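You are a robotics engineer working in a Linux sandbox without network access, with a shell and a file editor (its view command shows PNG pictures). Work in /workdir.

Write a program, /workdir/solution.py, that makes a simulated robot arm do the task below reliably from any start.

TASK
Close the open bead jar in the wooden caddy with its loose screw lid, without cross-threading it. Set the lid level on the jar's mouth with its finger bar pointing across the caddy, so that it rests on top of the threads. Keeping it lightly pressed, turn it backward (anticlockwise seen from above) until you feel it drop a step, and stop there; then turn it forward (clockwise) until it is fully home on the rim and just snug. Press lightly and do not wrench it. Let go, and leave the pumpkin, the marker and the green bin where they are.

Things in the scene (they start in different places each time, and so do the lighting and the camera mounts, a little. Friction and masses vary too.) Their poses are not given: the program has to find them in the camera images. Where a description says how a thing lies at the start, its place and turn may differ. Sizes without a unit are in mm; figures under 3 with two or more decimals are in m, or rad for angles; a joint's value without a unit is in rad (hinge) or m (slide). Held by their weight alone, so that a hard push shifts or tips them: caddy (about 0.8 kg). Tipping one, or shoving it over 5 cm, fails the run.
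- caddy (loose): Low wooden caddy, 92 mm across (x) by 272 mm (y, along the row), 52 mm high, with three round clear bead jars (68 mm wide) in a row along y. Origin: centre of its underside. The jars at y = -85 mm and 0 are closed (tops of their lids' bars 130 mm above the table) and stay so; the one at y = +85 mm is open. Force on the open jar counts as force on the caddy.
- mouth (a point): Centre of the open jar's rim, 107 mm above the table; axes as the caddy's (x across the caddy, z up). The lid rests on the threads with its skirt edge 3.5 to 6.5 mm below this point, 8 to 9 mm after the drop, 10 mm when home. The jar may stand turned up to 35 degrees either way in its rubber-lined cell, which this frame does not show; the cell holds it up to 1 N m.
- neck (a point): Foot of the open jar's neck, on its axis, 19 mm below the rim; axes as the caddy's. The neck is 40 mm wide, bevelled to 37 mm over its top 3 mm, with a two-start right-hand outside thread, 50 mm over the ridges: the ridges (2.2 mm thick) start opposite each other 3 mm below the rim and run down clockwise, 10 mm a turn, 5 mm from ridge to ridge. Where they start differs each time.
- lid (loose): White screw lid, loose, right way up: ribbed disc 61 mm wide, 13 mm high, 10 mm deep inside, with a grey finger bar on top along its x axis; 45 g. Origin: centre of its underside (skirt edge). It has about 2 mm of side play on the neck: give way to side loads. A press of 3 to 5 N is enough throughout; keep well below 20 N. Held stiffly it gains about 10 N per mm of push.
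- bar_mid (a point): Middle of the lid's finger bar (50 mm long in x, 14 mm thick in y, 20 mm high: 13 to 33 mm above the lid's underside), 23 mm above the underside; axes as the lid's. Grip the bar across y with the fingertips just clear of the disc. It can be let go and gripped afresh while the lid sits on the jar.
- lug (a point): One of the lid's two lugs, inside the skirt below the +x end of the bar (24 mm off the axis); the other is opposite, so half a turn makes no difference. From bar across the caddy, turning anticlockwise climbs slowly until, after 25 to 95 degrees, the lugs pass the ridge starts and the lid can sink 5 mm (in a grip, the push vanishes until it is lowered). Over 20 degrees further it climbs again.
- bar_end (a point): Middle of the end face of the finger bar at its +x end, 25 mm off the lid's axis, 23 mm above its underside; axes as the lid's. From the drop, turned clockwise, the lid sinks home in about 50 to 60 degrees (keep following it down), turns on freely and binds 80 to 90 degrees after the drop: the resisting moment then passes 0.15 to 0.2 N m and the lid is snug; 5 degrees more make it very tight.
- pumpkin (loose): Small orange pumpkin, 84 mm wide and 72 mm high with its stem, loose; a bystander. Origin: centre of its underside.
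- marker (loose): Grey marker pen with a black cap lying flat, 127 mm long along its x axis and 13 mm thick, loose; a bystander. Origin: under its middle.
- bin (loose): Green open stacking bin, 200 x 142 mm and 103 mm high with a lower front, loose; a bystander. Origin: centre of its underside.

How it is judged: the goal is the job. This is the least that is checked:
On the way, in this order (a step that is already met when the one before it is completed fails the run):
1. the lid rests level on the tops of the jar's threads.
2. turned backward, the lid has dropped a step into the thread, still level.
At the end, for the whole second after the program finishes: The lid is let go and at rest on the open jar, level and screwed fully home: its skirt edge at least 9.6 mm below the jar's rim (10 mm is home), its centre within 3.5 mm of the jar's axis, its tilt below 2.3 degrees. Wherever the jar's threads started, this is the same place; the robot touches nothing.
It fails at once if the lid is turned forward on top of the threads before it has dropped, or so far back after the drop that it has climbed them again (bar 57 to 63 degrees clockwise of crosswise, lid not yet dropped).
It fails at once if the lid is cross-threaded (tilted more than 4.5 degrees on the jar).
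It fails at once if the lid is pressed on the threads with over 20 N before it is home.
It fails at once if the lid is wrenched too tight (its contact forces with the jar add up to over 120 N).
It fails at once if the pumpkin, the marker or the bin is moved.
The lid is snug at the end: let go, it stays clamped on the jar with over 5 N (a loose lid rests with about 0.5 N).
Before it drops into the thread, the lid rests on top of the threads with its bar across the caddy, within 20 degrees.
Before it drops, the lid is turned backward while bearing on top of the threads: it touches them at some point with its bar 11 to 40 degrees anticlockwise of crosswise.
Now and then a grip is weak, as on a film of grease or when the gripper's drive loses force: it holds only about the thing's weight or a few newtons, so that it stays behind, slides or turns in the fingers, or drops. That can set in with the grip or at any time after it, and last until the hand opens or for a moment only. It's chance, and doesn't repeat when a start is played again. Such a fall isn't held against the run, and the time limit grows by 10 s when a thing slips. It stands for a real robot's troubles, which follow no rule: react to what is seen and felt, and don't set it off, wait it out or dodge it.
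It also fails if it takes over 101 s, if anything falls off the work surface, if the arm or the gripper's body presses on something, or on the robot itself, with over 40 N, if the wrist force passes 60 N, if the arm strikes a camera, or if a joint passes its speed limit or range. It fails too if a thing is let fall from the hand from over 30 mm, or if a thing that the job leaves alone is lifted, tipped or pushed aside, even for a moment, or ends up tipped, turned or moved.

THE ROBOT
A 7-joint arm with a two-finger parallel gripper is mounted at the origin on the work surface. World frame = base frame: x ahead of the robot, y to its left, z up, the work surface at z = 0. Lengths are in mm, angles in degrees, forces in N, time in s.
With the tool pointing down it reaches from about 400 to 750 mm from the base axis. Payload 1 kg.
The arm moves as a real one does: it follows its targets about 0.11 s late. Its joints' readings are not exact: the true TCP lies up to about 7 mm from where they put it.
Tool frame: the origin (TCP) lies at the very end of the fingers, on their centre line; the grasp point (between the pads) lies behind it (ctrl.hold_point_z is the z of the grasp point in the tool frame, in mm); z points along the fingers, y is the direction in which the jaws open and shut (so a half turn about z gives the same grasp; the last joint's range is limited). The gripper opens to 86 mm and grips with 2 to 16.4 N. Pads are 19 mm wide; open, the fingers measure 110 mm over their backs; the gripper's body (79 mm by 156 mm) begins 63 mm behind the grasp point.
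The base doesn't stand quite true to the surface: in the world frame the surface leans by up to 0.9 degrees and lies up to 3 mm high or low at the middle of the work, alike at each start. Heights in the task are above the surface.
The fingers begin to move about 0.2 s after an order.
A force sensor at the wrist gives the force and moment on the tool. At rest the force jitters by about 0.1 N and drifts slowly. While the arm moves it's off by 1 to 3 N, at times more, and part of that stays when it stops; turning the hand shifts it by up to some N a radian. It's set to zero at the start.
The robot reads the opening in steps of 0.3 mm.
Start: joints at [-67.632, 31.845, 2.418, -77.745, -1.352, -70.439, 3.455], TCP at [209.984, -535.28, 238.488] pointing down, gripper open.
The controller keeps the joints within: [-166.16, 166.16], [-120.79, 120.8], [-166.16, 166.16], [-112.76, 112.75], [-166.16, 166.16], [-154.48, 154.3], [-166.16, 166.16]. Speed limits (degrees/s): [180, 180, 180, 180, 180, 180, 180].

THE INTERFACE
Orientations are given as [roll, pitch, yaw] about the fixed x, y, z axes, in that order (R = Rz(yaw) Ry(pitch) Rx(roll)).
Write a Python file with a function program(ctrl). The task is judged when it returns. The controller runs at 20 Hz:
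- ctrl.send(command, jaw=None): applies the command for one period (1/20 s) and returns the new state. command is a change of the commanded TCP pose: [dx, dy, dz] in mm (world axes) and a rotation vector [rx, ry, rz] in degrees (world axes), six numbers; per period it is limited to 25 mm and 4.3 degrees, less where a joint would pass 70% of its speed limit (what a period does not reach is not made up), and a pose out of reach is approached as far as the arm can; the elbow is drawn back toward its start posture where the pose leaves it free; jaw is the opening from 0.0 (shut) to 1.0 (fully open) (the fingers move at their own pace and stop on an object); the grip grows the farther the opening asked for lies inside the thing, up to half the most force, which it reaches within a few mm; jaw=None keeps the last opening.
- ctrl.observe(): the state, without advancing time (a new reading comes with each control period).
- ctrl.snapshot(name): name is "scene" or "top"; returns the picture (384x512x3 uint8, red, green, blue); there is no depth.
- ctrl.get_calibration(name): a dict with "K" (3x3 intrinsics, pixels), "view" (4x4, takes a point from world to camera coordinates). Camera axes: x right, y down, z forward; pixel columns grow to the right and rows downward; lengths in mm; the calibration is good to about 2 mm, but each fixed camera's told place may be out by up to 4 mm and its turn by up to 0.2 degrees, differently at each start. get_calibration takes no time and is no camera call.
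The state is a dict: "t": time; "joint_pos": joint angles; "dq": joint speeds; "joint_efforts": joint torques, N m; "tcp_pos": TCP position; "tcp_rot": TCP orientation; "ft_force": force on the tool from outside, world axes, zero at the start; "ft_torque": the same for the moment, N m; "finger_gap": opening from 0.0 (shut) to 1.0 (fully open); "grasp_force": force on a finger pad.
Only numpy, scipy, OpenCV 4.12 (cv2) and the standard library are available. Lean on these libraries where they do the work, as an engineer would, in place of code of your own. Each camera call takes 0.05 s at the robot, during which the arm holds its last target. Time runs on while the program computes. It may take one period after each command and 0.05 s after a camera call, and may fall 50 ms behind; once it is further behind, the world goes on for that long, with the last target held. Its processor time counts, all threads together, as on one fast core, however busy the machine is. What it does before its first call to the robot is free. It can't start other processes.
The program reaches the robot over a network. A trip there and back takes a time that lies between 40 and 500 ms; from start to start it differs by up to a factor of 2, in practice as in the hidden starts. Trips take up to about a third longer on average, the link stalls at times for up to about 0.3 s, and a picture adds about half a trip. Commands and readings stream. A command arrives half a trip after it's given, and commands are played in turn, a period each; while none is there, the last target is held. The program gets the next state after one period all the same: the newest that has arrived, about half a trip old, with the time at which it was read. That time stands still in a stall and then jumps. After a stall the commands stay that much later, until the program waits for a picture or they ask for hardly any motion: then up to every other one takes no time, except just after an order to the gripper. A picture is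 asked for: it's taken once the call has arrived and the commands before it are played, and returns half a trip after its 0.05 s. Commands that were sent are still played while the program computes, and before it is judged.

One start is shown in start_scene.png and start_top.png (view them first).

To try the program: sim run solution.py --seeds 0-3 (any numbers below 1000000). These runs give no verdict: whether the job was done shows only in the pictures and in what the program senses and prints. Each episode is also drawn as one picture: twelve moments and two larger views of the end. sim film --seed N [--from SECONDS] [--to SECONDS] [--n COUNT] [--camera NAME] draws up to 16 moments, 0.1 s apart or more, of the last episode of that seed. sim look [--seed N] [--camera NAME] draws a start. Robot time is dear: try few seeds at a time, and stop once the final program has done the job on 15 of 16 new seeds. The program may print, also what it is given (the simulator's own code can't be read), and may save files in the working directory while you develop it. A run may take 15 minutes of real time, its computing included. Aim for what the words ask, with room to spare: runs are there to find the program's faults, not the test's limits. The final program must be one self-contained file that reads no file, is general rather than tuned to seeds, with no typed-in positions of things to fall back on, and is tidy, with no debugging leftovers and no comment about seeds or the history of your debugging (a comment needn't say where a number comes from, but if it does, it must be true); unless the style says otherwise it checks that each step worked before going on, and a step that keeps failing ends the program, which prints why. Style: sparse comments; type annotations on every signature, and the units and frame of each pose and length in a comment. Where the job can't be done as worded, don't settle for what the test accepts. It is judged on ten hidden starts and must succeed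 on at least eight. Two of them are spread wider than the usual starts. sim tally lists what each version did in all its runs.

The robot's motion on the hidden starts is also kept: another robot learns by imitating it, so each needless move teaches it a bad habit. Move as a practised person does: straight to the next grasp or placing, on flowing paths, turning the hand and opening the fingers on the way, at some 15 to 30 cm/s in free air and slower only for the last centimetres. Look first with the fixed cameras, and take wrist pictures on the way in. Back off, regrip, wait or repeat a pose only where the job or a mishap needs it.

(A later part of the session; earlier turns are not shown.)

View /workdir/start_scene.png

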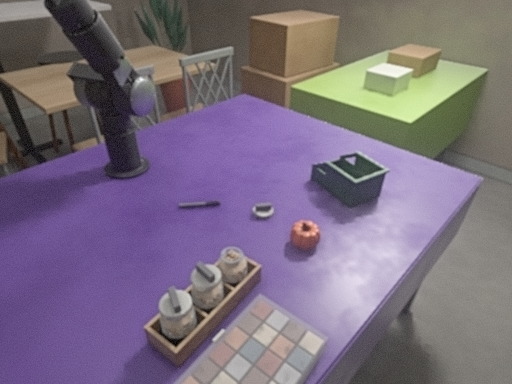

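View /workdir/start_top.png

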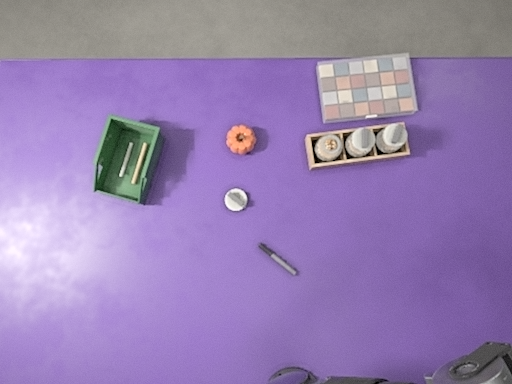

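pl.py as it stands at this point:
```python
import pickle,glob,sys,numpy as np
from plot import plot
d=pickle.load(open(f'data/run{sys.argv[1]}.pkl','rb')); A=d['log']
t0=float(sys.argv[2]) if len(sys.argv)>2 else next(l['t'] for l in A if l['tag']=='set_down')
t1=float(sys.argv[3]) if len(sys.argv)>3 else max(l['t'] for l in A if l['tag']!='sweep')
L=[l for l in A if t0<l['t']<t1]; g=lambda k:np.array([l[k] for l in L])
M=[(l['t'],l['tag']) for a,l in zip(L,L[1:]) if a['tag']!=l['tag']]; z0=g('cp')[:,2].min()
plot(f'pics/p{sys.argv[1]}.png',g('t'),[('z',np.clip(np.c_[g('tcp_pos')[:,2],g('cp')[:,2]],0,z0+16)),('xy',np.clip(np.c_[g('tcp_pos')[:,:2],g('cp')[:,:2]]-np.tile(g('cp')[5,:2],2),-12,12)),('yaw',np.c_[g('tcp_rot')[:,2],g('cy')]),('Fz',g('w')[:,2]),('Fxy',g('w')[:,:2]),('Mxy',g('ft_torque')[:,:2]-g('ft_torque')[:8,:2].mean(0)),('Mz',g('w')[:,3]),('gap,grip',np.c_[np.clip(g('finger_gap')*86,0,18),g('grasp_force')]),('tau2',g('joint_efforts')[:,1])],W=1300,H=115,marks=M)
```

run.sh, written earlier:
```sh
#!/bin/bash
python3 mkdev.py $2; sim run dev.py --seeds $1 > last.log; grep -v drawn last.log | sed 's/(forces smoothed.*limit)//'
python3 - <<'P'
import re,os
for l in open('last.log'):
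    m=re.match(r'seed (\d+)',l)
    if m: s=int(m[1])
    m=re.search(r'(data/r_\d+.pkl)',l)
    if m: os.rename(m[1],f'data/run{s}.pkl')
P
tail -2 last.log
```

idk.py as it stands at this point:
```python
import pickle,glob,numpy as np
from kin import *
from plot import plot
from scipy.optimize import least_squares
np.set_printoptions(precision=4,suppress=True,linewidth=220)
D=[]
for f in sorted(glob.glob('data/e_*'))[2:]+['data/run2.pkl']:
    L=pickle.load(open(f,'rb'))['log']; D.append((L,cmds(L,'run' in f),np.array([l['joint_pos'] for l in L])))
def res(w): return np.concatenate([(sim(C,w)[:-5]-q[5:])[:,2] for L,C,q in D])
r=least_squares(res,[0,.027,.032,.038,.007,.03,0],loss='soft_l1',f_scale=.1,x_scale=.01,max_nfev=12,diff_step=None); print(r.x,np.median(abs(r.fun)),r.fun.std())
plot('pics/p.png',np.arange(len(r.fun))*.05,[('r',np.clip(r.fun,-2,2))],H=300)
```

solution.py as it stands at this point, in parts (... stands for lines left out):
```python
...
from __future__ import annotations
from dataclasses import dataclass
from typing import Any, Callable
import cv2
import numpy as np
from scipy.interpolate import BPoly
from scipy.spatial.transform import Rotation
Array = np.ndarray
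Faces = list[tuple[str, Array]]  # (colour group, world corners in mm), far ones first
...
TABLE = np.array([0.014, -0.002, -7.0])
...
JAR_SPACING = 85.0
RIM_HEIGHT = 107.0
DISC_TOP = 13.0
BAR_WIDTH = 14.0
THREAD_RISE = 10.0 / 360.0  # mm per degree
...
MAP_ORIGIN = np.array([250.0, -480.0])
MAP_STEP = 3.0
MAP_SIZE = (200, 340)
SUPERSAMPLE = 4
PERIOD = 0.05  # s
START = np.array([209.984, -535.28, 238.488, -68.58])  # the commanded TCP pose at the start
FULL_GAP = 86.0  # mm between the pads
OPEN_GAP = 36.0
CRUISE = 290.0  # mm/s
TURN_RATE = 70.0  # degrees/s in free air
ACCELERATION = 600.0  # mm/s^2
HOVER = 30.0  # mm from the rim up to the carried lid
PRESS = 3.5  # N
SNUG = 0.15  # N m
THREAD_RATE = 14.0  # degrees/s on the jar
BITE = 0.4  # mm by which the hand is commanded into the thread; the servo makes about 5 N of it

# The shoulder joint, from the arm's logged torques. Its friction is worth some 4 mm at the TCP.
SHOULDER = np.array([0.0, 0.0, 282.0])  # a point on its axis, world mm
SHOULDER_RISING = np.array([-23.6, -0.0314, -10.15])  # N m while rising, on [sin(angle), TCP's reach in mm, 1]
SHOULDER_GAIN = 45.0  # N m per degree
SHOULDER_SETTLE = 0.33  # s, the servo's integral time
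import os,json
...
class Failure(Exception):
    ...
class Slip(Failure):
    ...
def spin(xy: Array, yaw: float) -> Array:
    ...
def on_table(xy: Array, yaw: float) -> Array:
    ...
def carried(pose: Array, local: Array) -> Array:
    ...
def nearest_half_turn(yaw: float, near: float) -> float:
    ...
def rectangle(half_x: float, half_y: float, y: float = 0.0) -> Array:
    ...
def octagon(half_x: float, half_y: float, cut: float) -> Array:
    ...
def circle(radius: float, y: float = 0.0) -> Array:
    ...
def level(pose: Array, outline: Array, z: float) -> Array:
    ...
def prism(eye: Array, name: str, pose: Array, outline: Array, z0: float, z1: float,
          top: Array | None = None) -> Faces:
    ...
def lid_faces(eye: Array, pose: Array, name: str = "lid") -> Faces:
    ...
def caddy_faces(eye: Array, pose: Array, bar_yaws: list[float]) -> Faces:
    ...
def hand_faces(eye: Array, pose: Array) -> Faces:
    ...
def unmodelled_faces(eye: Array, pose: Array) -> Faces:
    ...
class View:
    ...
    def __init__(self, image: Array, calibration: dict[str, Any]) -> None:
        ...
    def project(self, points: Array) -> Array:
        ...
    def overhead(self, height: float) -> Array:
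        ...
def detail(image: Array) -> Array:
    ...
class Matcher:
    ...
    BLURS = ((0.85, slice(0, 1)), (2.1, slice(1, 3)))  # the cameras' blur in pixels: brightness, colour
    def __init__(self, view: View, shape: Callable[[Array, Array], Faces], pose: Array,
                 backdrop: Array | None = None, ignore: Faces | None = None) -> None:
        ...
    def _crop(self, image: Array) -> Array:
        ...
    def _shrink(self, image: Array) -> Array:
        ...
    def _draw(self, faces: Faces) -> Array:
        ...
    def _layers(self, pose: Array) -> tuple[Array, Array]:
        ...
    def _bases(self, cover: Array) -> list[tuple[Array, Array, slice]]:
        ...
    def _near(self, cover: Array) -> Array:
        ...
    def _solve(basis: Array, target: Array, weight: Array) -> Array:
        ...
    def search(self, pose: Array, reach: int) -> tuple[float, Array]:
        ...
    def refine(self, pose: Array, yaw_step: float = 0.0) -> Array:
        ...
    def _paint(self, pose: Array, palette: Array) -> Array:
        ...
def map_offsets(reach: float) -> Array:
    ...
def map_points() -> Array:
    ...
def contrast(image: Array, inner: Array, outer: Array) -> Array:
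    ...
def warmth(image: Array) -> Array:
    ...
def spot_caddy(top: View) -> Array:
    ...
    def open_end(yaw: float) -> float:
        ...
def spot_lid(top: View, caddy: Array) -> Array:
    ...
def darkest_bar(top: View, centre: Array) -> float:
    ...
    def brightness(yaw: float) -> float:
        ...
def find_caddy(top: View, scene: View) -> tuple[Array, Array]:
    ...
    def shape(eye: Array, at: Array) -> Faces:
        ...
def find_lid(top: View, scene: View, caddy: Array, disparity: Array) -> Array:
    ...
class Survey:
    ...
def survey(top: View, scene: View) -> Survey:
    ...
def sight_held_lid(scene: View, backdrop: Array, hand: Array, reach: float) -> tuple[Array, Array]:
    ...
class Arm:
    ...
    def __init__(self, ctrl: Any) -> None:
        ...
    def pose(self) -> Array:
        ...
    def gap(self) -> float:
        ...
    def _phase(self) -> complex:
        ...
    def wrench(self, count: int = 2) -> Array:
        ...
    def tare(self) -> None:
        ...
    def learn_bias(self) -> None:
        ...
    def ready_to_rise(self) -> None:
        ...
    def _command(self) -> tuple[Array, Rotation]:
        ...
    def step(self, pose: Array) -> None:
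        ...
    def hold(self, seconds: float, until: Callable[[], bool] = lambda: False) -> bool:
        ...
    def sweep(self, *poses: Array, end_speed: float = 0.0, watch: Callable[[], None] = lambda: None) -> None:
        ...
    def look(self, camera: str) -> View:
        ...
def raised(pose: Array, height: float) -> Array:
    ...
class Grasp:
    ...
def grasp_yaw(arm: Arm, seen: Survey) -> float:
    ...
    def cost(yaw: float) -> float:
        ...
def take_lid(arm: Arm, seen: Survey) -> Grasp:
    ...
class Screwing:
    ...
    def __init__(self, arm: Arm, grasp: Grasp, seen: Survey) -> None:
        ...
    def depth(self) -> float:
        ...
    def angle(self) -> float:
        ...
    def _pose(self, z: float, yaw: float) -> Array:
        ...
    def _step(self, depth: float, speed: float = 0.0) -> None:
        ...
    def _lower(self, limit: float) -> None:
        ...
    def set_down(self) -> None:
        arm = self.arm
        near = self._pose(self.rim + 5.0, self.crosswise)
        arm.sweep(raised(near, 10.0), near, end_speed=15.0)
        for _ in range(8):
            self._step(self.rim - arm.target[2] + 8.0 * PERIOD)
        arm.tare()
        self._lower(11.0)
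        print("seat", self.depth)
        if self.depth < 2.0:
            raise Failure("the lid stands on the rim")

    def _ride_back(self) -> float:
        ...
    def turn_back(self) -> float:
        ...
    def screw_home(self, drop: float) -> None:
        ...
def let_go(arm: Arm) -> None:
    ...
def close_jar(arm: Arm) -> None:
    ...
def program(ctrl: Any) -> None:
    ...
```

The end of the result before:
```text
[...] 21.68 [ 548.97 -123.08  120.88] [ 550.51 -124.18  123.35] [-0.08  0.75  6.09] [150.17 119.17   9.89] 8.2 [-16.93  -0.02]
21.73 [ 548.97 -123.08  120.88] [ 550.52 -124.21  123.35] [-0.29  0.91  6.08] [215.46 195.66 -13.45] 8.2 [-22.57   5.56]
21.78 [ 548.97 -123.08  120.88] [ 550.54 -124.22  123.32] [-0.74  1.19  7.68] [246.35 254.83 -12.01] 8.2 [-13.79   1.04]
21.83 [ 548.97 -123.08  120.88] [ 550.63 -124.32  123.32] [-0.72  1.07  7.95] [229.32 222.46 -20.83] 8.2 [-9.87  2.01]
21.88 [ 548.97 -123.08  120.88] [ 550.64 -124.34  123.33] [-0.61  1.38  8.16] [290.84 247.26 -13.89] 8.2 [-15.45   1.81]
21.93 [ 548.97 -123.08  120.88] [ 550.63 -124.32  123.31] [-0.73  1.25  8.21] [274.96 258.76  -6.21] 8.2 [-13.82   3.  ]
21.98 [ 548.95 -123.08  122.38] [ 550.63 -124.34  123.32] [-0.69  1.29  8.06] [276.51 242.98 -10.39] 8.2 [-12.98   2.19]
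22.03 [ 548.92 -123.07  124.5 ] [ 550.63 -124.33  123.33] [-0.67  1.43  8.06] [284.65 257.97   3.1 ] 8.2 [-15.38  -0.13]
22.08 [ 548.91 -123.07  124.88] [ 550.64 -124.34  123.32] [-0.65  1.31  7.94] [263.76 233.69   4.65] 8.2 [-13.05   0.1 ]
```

```bash
cd /workdir; sed -i 's/if self.depth < 2.0:/if self.depth < -2.0:/; s/^SNUG = 0.15/SNUG = 0.12/; s/^THREAD_RATE = 14.0/THREAD_RATE = 13.0/' solution.py; ./run.sh 3,6; python3 pl.py 3; python3 pl.py 6;python3 -c "
import cv2,numpy as np
cv2.imwrite('pics/p.png',np.hstack([cv2.resize(cv2.imread(f'pics/p{s}.png'),None,fx=.8,fy=1,interpolation=cv2.INTER_AREA) for s in (3,6)]))"
```

View /workdir/pics/p.png

```text
seed 3: ran (29.95 s, 0.82 s of it while the program computed)
  peaks : {'wrist_N': 13.12, 'joint_speed': 0.48}
  printed:
    touch [0.14 0.08 2.93 0.  ]
    scores 0.6012907028198242 0.5601126253604889
    inhand 3.034477811062989 1.024861252171354 corr [ 0.8  -2.98] reach 12.918478355701389 hand [-2.17  3.3  -2.25  0.01]
    seat 4.180646107459509
    drop 9.74495091437025 21.643757849592006 0.13170891203548862 3.7111132320668787
    drop 21.966481935517592 45.15201312490639 4.752303998584084 7.6787012276345195
    snug 68.29083663284987 0.12646198845548162 9.609073519225547 13.924479775543606
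    data/r_1799227734391974058.pkl
seed 6: stopped at 21.19 s: the program took too long in real time, or broke the connection (21.19 s, 0.71 s of it while the program computed)
  peaks : {'wrist_N': 9.2, 'joint_speed': 0.35}
  printed:
    touch [-0.03 -0.03  2.77 -0.01]
    scores 0.6922436952590942 0.6096742749214172
    inhand 9.283689876336222 -1.5772306700026892 corr [-4.83 -1.98] reach 13.612039683009847 hand [-4.64  6.11 -2.7  -0.14]
    seat 6.060224156325333
    drop 86.92831962648685 87.58306827510168 0.3851357430325182 4.012481868757803
    drop 87.58306827510168 102.64449899105367 0.22220593929410803 3.4311789895762814
    drop 102.64449899105367 102.64449899105367 0.22220593929410803 3.4311789895762814
    drop 102.64449899105367 102.64449899105367 0.22220593929410803 3.4311789895762814
    drop 102.64449899105367 102.64449899105367 0.22220593929410803 3.4311789895762814
    drop 102.64449899105367 102.64449899105367 0.22220593929410803 3.4311789895762814
    drop 102.64449899105367 102.64449899105367 0.22220593929410803 3.4311789895762814
    drop 102.64449899105367 102.64449899105367 0.22220593929410803 3.4311789895762814
    drop 102.64449899105367 102.64449899105367 0.22220593929410803 3.4311789895762814
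    drop 102.64449899105367 102.64449899105367 0.22220593929410803 3.4311789895762814
    drop 102.64449899105367 102.64449899105367 0.22220593929410803 3.4311789895762814
    drop 102.64449899105367 102.64449899105367 0.22220593929410803 3.4311789895762814
    drop 102.64449899105367 102.64449899105367 0.22220593929410803 3.4311789895762814
    drop 102.64449899105367 102.64449899105367 0.22220593929410803 3.4311789895762814
    drop 102.64449899105367 102.64449899105367 0.22220593929410803 3.4311789895762814
    drop 102.64449899105367 102.64449899105367 0.22220593929410803 3.4311789895762814
    drop 102.64449899105367 102.64449899105367 0.22220593929410803 3.4311789895762814
    drop 102.64449899105367 102.64449899105367 0.22220593929410803 3.4311789895762814
    drop 102.64449899105367 102.64449899105367 0.22220593929410803 3.4311789895762814
    drop 102.64449899105367 102.64449899105367 0.22220593929410803 3.4311789895762814
    drop 102.64449899105367 102.64449899105367 0.22220593929410803 3.4311789895762814
    drop 102.64449899105367 102.64449899105367 0.22220593929410803 3.4311789895762814
    drop 102.64449899105367 102.64449899105367 0.22220593929410803 3.4311789895762814
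    drop 102.64449899105367 102.64449899105367 0.22220593929410803 3.4311789895762814
    drop 102.64449899105367 102.64449899105367 0.22220593929410803 3.4311789895762814
    drop 102.64449899105367 102.64449899105367 0.22220593929410803 3.4311789895762814
    drop 102.64449899105367 102.64449899105367 0.22220593929410803 3.4311789895762814
    drop 102.64449899105367 102.64449899105367 0.22220593929410803 3.4311789895762814
    drop 102.64449899105367 102.64449899105367 0.22220593929410803 3.4311789895762814
    drop 102.64449899105367 102.64449899105367 0.22220593929410803 3.4311789895762814
    drop 102.64449899105367 102.64449899105367 0.22220593929410803 3.4311789895762814
    drop 102.64449899105367 102.64449899105367 0.22220593929410803 3.4311789895762814
    drop 102.64449899105367 102.64449899105367 0.22220593929410803 3.4311789895762814
    drop 102.64449899105367 102.64449899105367 0.22220593929410803 3.4311789895762814
    drop 102.64449899105367 102.64449899105367 0.22220593929410803 3.4311789895762814
    drop 102.64449899105367 102.64449899105367 0.22220593929410803 3.4311789895762814
    drop 102.64449899105367 102.64449899105367 0.22220593929410803 3.4311789895762814
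    drop 102.64449899105367 102.64449899105367 0.22220593929410803 3.4311789895762814
    drop 102.64449899105367 102.64449899105367 0.22220593929410803 3.4311789895762814
    drop 102.64449899105367 102.64449899105367 0.22220593929410803 3.4311789895762814
    drop 102.64449899105367 102.64449899105367 0.22220593929410803 3.4311789895762814
    drop 102.64449899105367 102.64449899105367 0.22220593929410803 3.4311789895762814
    drop 102.64449899105367 102.64449899105367 0.22220593929410803 3.4311789895762814
    drop 102.64449899105367 102.64449899105367 0.22220593929410803 3.4311789895762814
    drop 102.64449899105367 102.64449899105367 0.22220593929410803 3.4311789895762814
    drop 102.64449899105367 102.64449899105367 0.22220593929410803 3.4311789895762814
    drop 102.64449899105367 102.64449899105367 0.22220593929410803 3.4311789895762814
    drop 102.64449899105367 102.64449899105367 0.22220593929410803 3.4311789895762814
    drop 102.64449899105367 102.64449899105367 0.22220593929410803 3.4311789895762814
    drop 102.64449899105367 102.64449899105367 0.22220593929410803 3.4311789895762814
    drop 102.64449899105367 102.64449899105367 0.22220593929410803 3.4311789895762814
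    drop 102.64449899105367 102.64449899105367 0.22220593929410803 3.4311789895762814
    drop 102.64449899105367 102.64449899105367 0.22220593929410803 3.4311789895762814
    drop 102.64449899105367 102.64449899105367 0.22220593929410803 3.4311789895762814
    drop 102.64449899105367 102.64449899105367 0.22220593929410803 3.4311789895762814
    drop 102.64449899105367 102.64449899105367 0.22220593929410803 3.4311789895762814
    drop 102.64449899105367 102.64449899105367 0.22220593929410803 3.4311789895762814
    drop 102.64449899105367 102.64449899105367 0.22220593929410803 3.4311789895762814
    drop 102.64449899105367 102.64449899105367 0.22220593929410803 3.4311789895762814
    drop 102.64449899105367 102.64449899105367 0.22220593929410803 3.4311789895762814
    drop 102.64449899105367 102.64449899105367 0.22220593929410803 3.4311789895762814
    drop 102.64449899105367 102.64449899105367 0.22220593929410803 3.4311789895762814
    drop 102.64449899105367 102.64449899105367 0.22220593929410803 3.4311789895762814
    drop 102.64449899105367 102.64449899105367 0.22220593929410803 3.4311789895762814
    drop 102.64449899105367 102.64449899105367 0.22220593929410803 3.4311789895762814
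    drop 102.64449899105367 102.64449899105367 0.22220593929410803 3.4311789895762814
    drop 102.64449899105367 102.64449899105367 0.22220593929410803 3.4311789895762814
    drop 102.64449899105367 102.64449899105367 0.22220593929410803 3.4311789895762814
    drop 102.64449899105367 102.64449899105367 0.22220593929410803 3.4311789895762814
    drop 102.64449899105367 102.64449899105367 0.22220593929410803 3.4311789895762814
    drop 102.64449899105367 102.64449899105367 0.22220593929410803 3.4311789895762814
    drop 102.64449899105367 102.64449899105367 0.22220593929410803 3.4311789895762814
    drop 102.64449899105367 102.64449899105367 0.22220593929410803 3.4311789895762814
    drop 102.64449899105367 102.64449899105367 0.22220593929410803 3.4311789895762814
    drop 102.64449899105367 102.64449899105367 0.22220593929410803 3.4311789895762814
    drop 102.64449899105367 102.64449899105367 0.22220593929410803 3.4311789895762814
    drop 102.64449899105367 102.64449899105367 0.22220593929410803 3.4311789895762814
    drop 102.64449899105367 102.64449899105367 0.22220593929410803 3.4311789895762814
    drop 102.64449899105367 102.64449899105367 0.22220593929410803 3.4311789895762814
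    drop 102.64449899105367 102.64449899105367 0.22220593929410803 3.4311789895762814
    drop 102.64449899105367 102.64449899105367 0.22220593929410803 3.4311789895762814
    drop 102.64449899105367 102.64449899105367 0.22220593929410803 3.4311789895762814
    drop 102.64449899105367 102.64449899105367 0.22220593929410803 3.4311789895762814
    drop 102.64449899105367 102.64449899105367 0.22220593929410803 3.4311789895762814
    drop 102.64449899105367 102.64449899105367 0.22220593929410803 3.4311789895762814
    drop 102.64449899105367 102.64449899105367 0.22220593929410803 3.4311789895762814
    drop 102.64449899105367 102.64449899105367 0.22220593929410803 3.4311789895762814
    drop 102.64449899105367 102.64449899105367 0.22220593929410803 3.4311789895762814
    drop 102.64449899105367 102.64449899105367 0.22220593929410803 3.4311789895762814
    drop 102.64449899105367 102.64449899105367 0.22220593929410803 3.4311789895762814
    drop 102.64449899105367 102.64449899105367 0.22220593929410803 3.4311789895762814
    drop 102.64449899105367 102.64449899105367 0.22220593929410803 3.4311789895762814
    drop 102.64449899105367 102.64449899105367 0.22220593929410803 3.4311789895762814
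    drop 102.64449899105367 102.64449899105367 0.22220593929410803 3.4311789895762814
    drop 102.64449899105367 102.64449899105367 0.22220593929410803 3.4311789895762814
    drop 102.64449899105367 102.64449899105367 0.22220593929410803 3.4311789895762814
    drop 102.64449899105367 102.64449899105367 0.22220593929410803 3.4311789895762814
    drop 102.64449899105367 102.64449899105367 0.22220593929410803 3.4311789895762814
    drop 102.64449899105367 102.64449899105367 0.22220593929410803 3.4311789895762814
    drop 102.64449899105367 102.64449899105367 0.22220593929410803 3.4311789895762814
    drop 102.64449899105367 102.64449899105367 0.22220593929410803 3.4311789895762814
    drop 102.64449899105367 102.64449899105367 0.22220593929410803 3.4311789895762814
    drop 102.64449899105367 102.64449899105367 0.22220593929410803 3.4311789895762814
    drop 102.64449899105367 102.64449899105367 0.22220593929410803 3.4311789895762814
    drop 102.64449899105367 102.64449899105367 0.22220593929410803 3.4311789895762814
    drop 102.64449899105367 102.64449899105367 0.22220593929410803 3.4311789895762814
    drop 102.64449899105367 102.64449899105367 0.22220593929410803 3.4311789895762814
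    drop 102.64449899105367 102.64449899105367 0.22220593929410803 3.4311789895762814
    drop 102.64449899105367 102.64449899105367 0.22220593929410803 3.4311789895762814
    drop 102.64449899105367 102.64449899105367 0.22220593929410803 3.4311789895762814
    drop 102.64449899105367 102.64449899105367 0.22220593929410803 3.4311789895762814
    drop 102.64449899105367 102.64449899105367 0.22220593929410803 3.4311789895762814
    drop 102.64449899105367 102.64449899105367 0.22220593929410803 3.4311789895762814
    drop 102.64449899105367 102.64449899105367 0.22220593929410803 3.4311789895762814
    drop 102.64449899105367 102.64449899105367 0.22220593929410803 3.4311789895762814
    drop 102.64449899105367 102.64449899105367 0.22220593929410803 3.4311789895762814
    drop 102.64449899105367 102.64449899105367 0.22220593929410803 3.4311789895762814
    drop 102.64449899105367 102.64449899105367 0.22220593929410803 3.4311789895762814
    drop 102.64449899105367 102.64449899105367 0.22220593929410803 3.4311789895762814
    drop 102.64449899105367 102.64449899105367 0.22220593929410803 3.4311789895762814
    drop 102.64449899105367 102.64449899105367 0.22220593929410803 3.4311789895762814
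    drop 102.64449899105367 102.64449899105367 0.22220593929410803 3.4311789895762814
    drop 102.64449899105367 102.64449899105367 0.22220593929410803 3.4311789895762814
    drop 102.64449899105367 102.64449899105367 0.22220593929410803 3.4311789895762814
    drop 102.64449899105367 102.64449899105367 0.22220593929410803 3.4311789895762814
    drop 102.64449899105367 102.64449899105367 0.22220593929410803 3.4311789895762814
    drop 102.64449899105367 102.64449899105367 0.22220593929410803 3.4311789895762814
    drop 102.64449899105367 102.64449899105367 0.22220593929410803 3.4311789895762814
    drop 102.64449899105367 102.64449899105367 0.22220593929410803 3.4311789895762814
    drop 102.64449899105367 102.64449899105367 0.22220593929410803 3.4311789895762814
    drop 102.64449899105367 102.64449899105367 0.22220593929410803 3.4311789895762814
    drop 102.64449899105367 102.64449899105367 0.22220593929410803 3.4311789895762814
    drop 102.64449899105367 102.64449899105367 0.22220593929410803 3.4311789895762814
    drop 102.64449899105367 102.64449899105367 0.22220593929410803 3.4311789895762814
    drop 102.64449899105367 102.64449899105367 0.22220593929410803 3.4311789895762814
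    drop 102.64449899105367 102.64449899105367 0.22220593929410803 3.4311789895762814
    drop 102.64449899105367 102.64449899105367 0.22220593929410803 3.4311789895762814
    drop 102.64449899105367 102.64449899105367 0.22220593929410803 3.4311789895762814
    drop 102.64449899105367 102.64449899105367 0.22220593929410803 3.4311789895762814
    drop 102.64449899105367 102.64449899105367 0.22220593929410803 3.4311789895762814
    drop 102.64449899105367 102.64449899105367 0.22220593929410803 3.4311789895762814
    drop 102.64449899105367 102.64449899105367 0.22220593929410803 3.4311789895762814
    drop 102.64449899105367 102.64449899105367 0.22220593929410803 3.4311789895762814
    drop 102.64449899105367 102.64449899105367 0.22220593929410803 3.4311789895762814
    drop 102.64449899105367 102.64449899105367 0.22220593929410803 3.4311789895762814
    drop 102.64449899105367 102.64449899105367 0.22220593929410803 3.4311789895762814
    drop 102.64449899105367 102.64449899105367 0.22220593929410803 3.4311789895762814
    drop 102.64449899105367 102.64449899105367 0.22220593929410803 3.4311789895762814
    drop 102.64449899105367 102.64449899105367 0.22220593929410803 3.4311789895762814
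    drop 102.64449899105367 102.64449899105367 0.22220593929410803 3.4311789895762814
    drop 102.64449899105367 102.64449899105367 0.22220593929410803 3.4311789895762814
    drop 102.64449899105367 102.64449899105367 0.22220593929410803 3.4311789895762814
    drop 102.64449899105367 102.64449899105367 0.22220593929410803 3.4311789895762814
    drop 102.64449899105367 102.64449899105367 0.22220593929410803 3.4311789895762814
    drop 102.64449899105367 102.64449899105367 0.22220593929410803 3.4311789895762814
    drop 102.64449899105367 102.64449899105367 0.22220593929410803 3.4311789895762814
    drop 102.64449899105367 102.64449899105367 0.22220593929410803 3.4311789895762814
< truncated lines 176-8628348 >
...4449899105367 102.64449899105367 0.22220593929410803 3.4311789895762814
    drop 102.64449899105367 102.64449899105367 0.22220593929410803 3.4311789895762814
    drop 102.64449899105367 102.64449899105367 0.22220593929410803 3.4311789895762814
    drop 102.64449899105367 102.64449899105367 0.22220593929410803 3.4311789895762814
    drop 102.64449899105367 102.64449899105367 0.22220593929410803 3.4311789895762814
    drop 102.64449899105367 102.64449899105367 0.22220593929410803 3.4311789895762814
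    drop 102.64449899105367 102.64449899105367 0.22220593929410803 3.4311789895762814
    drop 102.64449899105367 102.64449899105367 0.22220593929410803 3.4311789895762814
    drop 102.64449899105367 102.64449899105367 0.22220593929410803 3.4311789895762814
    drop 102.64449899105367 102.64449899105367 0.22220593929410803 3.4311789895762814
    drop 102.64449899105367 102.64449899105367 0.22220593929410803 3.4311789895762814
    drop 102.64449899105367 102.64449899105367 0.22220593929410803 3.4311789895762814
    drop 102.64449899105367 102.64449899105367 0.22220593929410803 3.4311789895762814
    drop 102.64449899105367 102.64449899105367 0.22220593929410803 3.4311789895762814
    drop 102.64449899105367 102.64449899105367 0.22220593929410803 3.4311789895762814
    drop 102.64449899105367 102.64449899105367 0.22220593929410803 3.4311789895762814
    drop 102.64449899105367 102.64449899105367 0.22220593929410803 3.4311789895762814
    drop 102.64449899105367 102.64449899105367 0.22220593929410803 3.4311789895762814
    drop 102.64449899105367 102.64449899105367 0.22220593929410803 3.4311789895762814
    drop 102.64449899105367 102.64449899105367 0.22220593929410803 3.4311789895762814
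    drop 102.64449899105367 102.64449899105367 0.22220593929410803 3.4311789895762814
    drop 102.64449899105367 102.64449899105367 0.22220593929410803 3.4311789895762814
    drop 102.64449899105367 102.64449899105367 0.22220593929410803 3.4311789895762814
    drop 102.64449899105367 102.64449899105367 0.22220593929410803 3.4311789895762814
    drop 102.64449899105367 102.64449899105367 0.22220593929410803 3.4311789895762814
    drop 102.64449899105367 102.64449899105367 0.22220593929410803 3.4311789895762814
    drop 102.64449899105367 102.64449899105367 0.22220593929410803 3.4311789895762814
    drop 102.64449899105367 102.64449899105367 0.22220593929410803 3.4311789895762814
    drop 102.64449899105367 102.64449899105367 0.22220593929410803 3.4311789895762814
    drop 102.64449899105367 102.64449899105367 0.22220593929410803 3.4311789895762814
    drop 102.64449899105367 102.64449899105367 0.22220593929410803 3.4311789895762814
    drop 102.64449899105367 102.64449899105367 0.22220593929410803 3.4311789895762814
    drop 102.64449899105367 102.64449899105367 0.22220593929410803 3.4311789895762814
    drop 102.64449899105367 102.64449899105367 0.22220593929410803 3.4311789895762814
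    drop 102.64449899105367 102.64449899105367 0.22220593929410803 3.4311789895762814
    drop 102.64449899105367 102.64449899105367 0.22220593929410803 3.4311789895762814
    drop 102.64449899105367 102.64449899105367 0.22220593929410803 3.4311789895762814
    drop 102.64449899105367 102.64449899105367 0.22220593929410803 3.4311789895762814
    drop 102.64449899105367 102.64449899105367 0.22220593929410803 3.4311789895762814
    drop 102.64449899105367 102.64449899105367 0.22220593929410803 3.4311789895762814
    drop 102.64449899105367 102.64449899105367 0.22220593929410803 3.4311789895762814
    drop 102.64449899105367 102.64449899105367 0.22220593929410803 3.4311789895762814
    drop 102.64449899105367 102.64449899105367 0.22220593929410803 3.4311789895762814
    drop 102.64449899105367 102.64449899105367 0.22220593929410803 3.4311789895762814
    drop 102.64449899105367 102.64449899105367 0.22220593929410803 3.4311789895762814
    drop 102.64449899105367 102.64449899105367 0.22220593929410803 3.4311789895762814
    drop 102.64449899105367 102.64449899105367 0.22220593929410803 3.4311789895762814
    drop 102.64449899105367 102.64449899105367 0.22220593929410803 3.4311789895762814
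    drop 102.64449899105367 102.64449899105367 0.22220593929410803 3.4311789895762814
    drop 102.64449899105367 102.64449899105367 0.22220593929410803 3.4311789895762814
    drop 102.64449899105367 102.64449899105367 0.22220593929410803 3.4311789895762814
    drop 102.64449899105367 102.64449899105367 0.22220593929410803 3.4311789895762814
    drop 102.64449899105367 102.64449899105367 0.22220593929410803 3.4311789895762814
    drop 102.64449899105367 102.64449899105367 0.22220593929410803 3.4311789895762814
    drop 102.64449899105367 102.64449899105367 0.22220593929410803 3.4311789895762814
    drop 102.64449899105367 102.64449899105367 0.22220593929410803 3.4311789895762814
    drop 102.64449899105367 102.64449899105367 0.22220593929410803 3.4311789895762814
    drop 102.64449899105367 102.64449899105367 0.22220593929410803 3.4311789895762814
    drop 102.64449899105367 102.64449899105367 0.22220593929410803 3.4311789895762814
    drop 102.64449899105367 102.64449899105367 0.22220593929410803 3.4311789895762814
    drop 102.64449899105367 102.64449899105367 0.22220593929410803 3.4311789895762814
    drop 102.64449899105367 102.64449899105367 0.22220593929410803 3.4311789895762814
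    drop 102.64449899105367 102.64449899105367 0.22220593929410803 3.4311789895762814
    drop 102.64449899105367 102.64449899105367 0.22220593929410803 3.4311789895762814
    drop 102.64449899105367 102.64449899105367 0.22220593929410803 3.4311789895762814
    drop 102.64449899105367 102.64449899105367 0.22220593929410803 3.4311789895762814
    drop 102.64449899105367 102.64449899105367 0.22220593929410803 3.4311789895762814
    drop 102.64449899105367 102.64449899105367 0.22220593929410803 3.4311789895762814
    drop 102.64449899105367 102.64449899105367 0.22220593929410803 3.4311789895762814
    drop 102.64449899105367 102.64449899105367 0.22220593929410803 3.4311789895762814
    drop 102.64449899105367 102.64449899105367 0.22220593929410803 3.4311789895762814
    drop 102.64449899105367 102.64449899105367 0.22220593929410803 3.4311789895762814
    drop 102.64449899105367 102.64449899105367 0.22220593929410803 3.4311789895762814
    drop 102.64449899105367 102.64449899105367 0.22220593929410803 3.4311789895762814
    drop 102.64449899105367 102.64449899105367 0.22220593929410803 3.4311789895762814
    drop 102.64449899105367 102.64449899105367 0.22220593929410803 3.4311789895762814
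    drop 102.64449899105367 102.64449899105367 0.22220593929410803 3.4311789895762814
    drop 102.64449899105367 102.64449899105367 0.22220593929410803 3.4311789895762814
    drop 102.64449899105367 102.64449899105367 0.22220593929410803 3.4311789895762814
    drop 102.64449899105367 102.64449899105367 0.22220593929410803 3.4311789895762814
    drop 102.64449899105367 102.64449899105367 0.22220593929410803 3.4311789895762814
    drop 102.64449899105367 102.64449899105367 0.22220593929410803 3.4311789895762814
    drop 102.64449899105367 102.64449899105367 0.22220593929410803 3.4311789895762814
    drop 102.64449899105367 102.64449899105367 0.22220593929410803 3.4311789895762814
    drop 102.64449899105367 102.64449899105367 0.22220593929410803 3.4311789895762814
    drop 102.64449899105367 102.64449899105367 0.22220593929410803 3.4311789895762814
    drop 102.64449899105367 102.64449899105367 0.22220593929410803 3.4311789895762814
    drop 102.64449899105367 102.64449899105367 0.22220593929410803 3.4311789895762814
    drop 102.64449899105367 102.64449899105367 0.22220593929410803 3.4311789895762814
    drop 102.64449899105367 102.64449899105367 0.22220593929410803 3.4311789895762814
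    drop 102.64449899105367 102.64449899105367 0.22220593929410803 3.4311789895762814
    drop 102.64449899105367 102.64449899105367 0.22220593929410803 3.4311789895762814
    drop 102.64449899105367 102.64449899105367 0.22220593929410803 3.4311789895762814
    drop 102.64449899105367 102.64449899105367 0.22220593929410803 3.4311789895762814
    drop 102.64449899105367 102.64449899105367 0.22220593929410803 3.4311789895762814
    drop 102.64449899105367 102.64449899105367 0.22220593929410803 3.4311789895762814
    drop 102.64449899105367 102.64449899105367 0.22220593929410803 3.4311789895762814
    drop 102.64449899105367 102.64449899105367 0.22220593929410803 3.4311789895762814
    drop 102.64449899105367 102.64449899105367 0.22220593929410803 3.4311789895762814
    drop 102.64449899105367 102.64449899105367 0.22220593929410803 3.4311789895762814
    drop 102.64449899105367 102.64449899105367 0.22220593929410803 3.4311789895762814
    drop 102.64449899105367 102.64449899105367 0.22220593929410803 3.4311789895762814
    drop 102.64449899105367 102.64449899105367 0.22220593929410803 3.4311789895762814
    drop 102.64449899105367 102.64449899105367 0.22220593929410803 3.4311789895762814
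    drop 102.64449899105367 102.64449899105367 0.22220593929410803 3.4311789895762814
    drop 102.64449899105367 102.64449899105367 0.22220593929410803 3.4311789895762814
    drop 102.64449899105367 102.64449899105367 0.22220593929410803 3.4311789895762814
    drop 102.64449899105367 102.64449899105367 0.22220593929410803 3.4311789895762814
    drop 102.64449899105367 102.64449899105367 0.22220593929410803 3.4311789895762814
    drop 102.64449899105367 102.64449899105367 0.22220593929410803 3.4311789895762814
    drop 102.64449899105367 102.64449899105367 0.22220593929410803 3.4311789895762814
    drop 102.64449899105367 102.64449899105367 0.22220593929410803 3.4311789895762814
    drop 102.64449899105367 102.64449899105367 0.22220593929410803 3.4311789895762814
    drop 102.64449899105367 102.64449899105367 0.22220593929410803 3.4311789895762814
    drop 102.64449899105367 102.64449899105367 0.22220593929410803 3.4311789895762814
    drop 102.64449899105367 102.64449899105367 0.22220593929410803 3.4311789895762814
    drop 102.64449899105367 102.64449899105367 0.22220593929410803 3.4311789895762814
    drop 102.64449899105367 102.64449899105367 0.22220593929410803 3.4311789895762814
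    drop 102.64449899105367 102.64449899105367 0.22220593929410803 3.4311789895762814
    drop 102.64449899105367 102.64449899105367 0.22220593929410803 3.4311789895762814
    drop 102.64449899105367 102.64449899105367 0.22220593929410803 3.4311789895762814
    drop 102.64449899105367 102.64449899105367 0.22220593929410803 3.4311789895762814
    drop 102.64449899105367 102.64449899105367 0.22220593929410803 3.4311789895762814
    drop 102.64449899105367 102.64449899105367 0.22220593929410803 3.4311789895762814
    drop 102.64449899105367 102.64449899105367 0.22220593929410803 3.4311789895762814
    drop 102.64449899105367 102.64449899105367 0.22220593929410803 3.4311789895762814
    drop 102.64449899105367 102.64449899105367 0.22220593929410803 3.4311789895762814
    drop 102.64449899105367 102.64449899105367 0.22220593929410803 3.4311789895762814
    drop 102.64449899105367 102.64449899105367 0.22220593929410803 3.4311789895762814
    drop 102.64449899105367 102.64449899105367 0.22220593929410803 3.4311789895762814
    drop 102.64449899105367 102.64449899105367 0.22220593929410803 3.4311789895762814
    drop 102.64449899105367 102.64449899105367 0.22220593929410803 3.4311789895762814
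    drop 102.64449899105367 102.64449899105367 0.22220593929410803 3.4311789895762814
    drop 102.64449899105367 102.64449899105367 0.22220593929410803 3.4311789895762814
    drop 102.64449899105367 102.64449899105367 0.22220593929410803 3.4311789895762814
    drop 102.64449899105367 102.64449899105367 0.22220593929410803 3.4311789895762814
    drop 102.64449899105367 102.64449899105367 0.22220593929410803 3.4311789895762814
    drop 102.64449899105367 102.64449899105367 0.22220593929410803 3.4311789895762814
    drop 102.64449899105367 102.64449899105367 0.22220593929410803 3.4311789895762814
    drop 102.64449899105367 102.64449899105367 0.22220593929410803 3.4311789895762814
    drop 102.64449899105367 102.64449899105367 0.22220593929410803 3.4311789895762814
    drop 102.64449899105367 102.64449899105367 0.22220593929410803 3.4311789895762814
    drop 102.64449899105367 102.64449899105367 0.22220593929410803 3.4311789895762814
    drop 102.64449899105367 102.64449899105367 0.22220593929410803 3.4311789895762814
    drop 102.64449899105367 102.64449899105367 0.22220593929410803 3.4311789895762814
    drop 102.64449899105367 102.64449899105367 0.22220593929410803 3.4311789895762814
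    drop 102.64449899105367 102.64449899105367 0.22220593929410803 3.4311789895762814
    drop 102.64449899105367 102.64449899105367 0.22220593929410803 3.4311789895762814
    drop 102.64449899105367 102.64449899105367 0.22220593929410803 3.4311789895762814
    drop 102.64449899105367 102.64449899105367 0.22220593929410803 3.4311789895762814
    drop 102.64449899105367 102.64449899105367 0.22220593929410803 3.4311789895762814
    drop 102.64449899105367 102.64449899105367 0.22220593929410803 3.4311789895762814
    drop 102.64449899105367 102.64449899105367 0.22220593929410803 3.4311789895762814
    drop 102.64449899105367 102.64449899105367 0.22220593929410803 3.4311789895762814
    drop 102.64449899105367 102.64449899105367 0.22220593929410803 3.4311789895762814
    drop 102.64449899105367 102.64449899105367 0.22220593929410803 3.4311789895762814
    drop 102.64449899105367 102.64449899105367 0.22220593929410803 3.4311789895762814
    drop 102.64449899105367 102.64449899105367 0.22220593929410803 3.4311789895762814
    drop 102.64449899105367 102.64449899105367 0.22220593929410803 3.4311789895762814
    drop 102.64449899105367 102.64449899105367 0.22220593929410803 3.4311789895762814
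    drop 102.64449899105367 102.64449899105367 0.22220593929410803 3.4311789895762814
    drop 102.64449899105367 102.64449899105367 0.22220593929410803 3.4311789895762814
    drop 102.64449899105367 102.64449899105367 0.22220593929410803 3.4311789895762814
    drop 102.64449899105367 102.64449899105367 0.22220593929410803 3.4311789895762814
    drop 102.64449899105367 102.64449899105367 0.22220593929410803 3.4311789895762814
    drop 102.64449899105367 102.64449899105367 0.22220593929410803 3.4311789895762814
    drop 102.64449899105367 102.64449899105367 0.22220593929410803 3.4311789895762814
    drop 102.64449899105367 102.64449899105367 0.22220593929410803 3.4311789895762814
    drop 102.64449899105367
2 run
seed 6 drawn, picture: /workdir/pics/film_31_6.png
2 run
Traceback (most recent call last):
  File "/workdir/pl.py", line 4, in <module>
    t0=float(sys.argv[2]) if len(sys.argv)>2 else next(l['t'] for l in A if l['tag']=='set_down')
                                                  ~~~~^^^^^^^^^^^^^^^^^^^^^^^^^^^^^^^^^^^^^^^^^^^
StopIteration
[ WARN:0@0.027] global loadsave.cpp:275 findDecoder imread_('pics/p6.png'): can't open/read file: check file path/integrity
Traceback (most recent call last):
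  File "<string>", line 3, in <module>
    cv2.imwrite('pics/p.png',np.hstack([cv2.resize(cv2.imread(f'pics/p{s}.png'),None,fx=.8,fy=1,interpolation=cv2.INTER_AREA) for s in (3,6)]))
                                        ~~~~~~~~~~^^^^^^^^^^^^^^^^^^^^^^^^^^^^^^^^^^^^^^^^^^^^^^^^^^^^^^^^^^^^^^^^^^^^^^^^^^^
cv2.error: OpenCV(4.12.0) /io/opencv/modules/imgproc/src/resize.cpp:4208: error: (-215:Assertion failed) !ssize.empty() in function 'resize'
```

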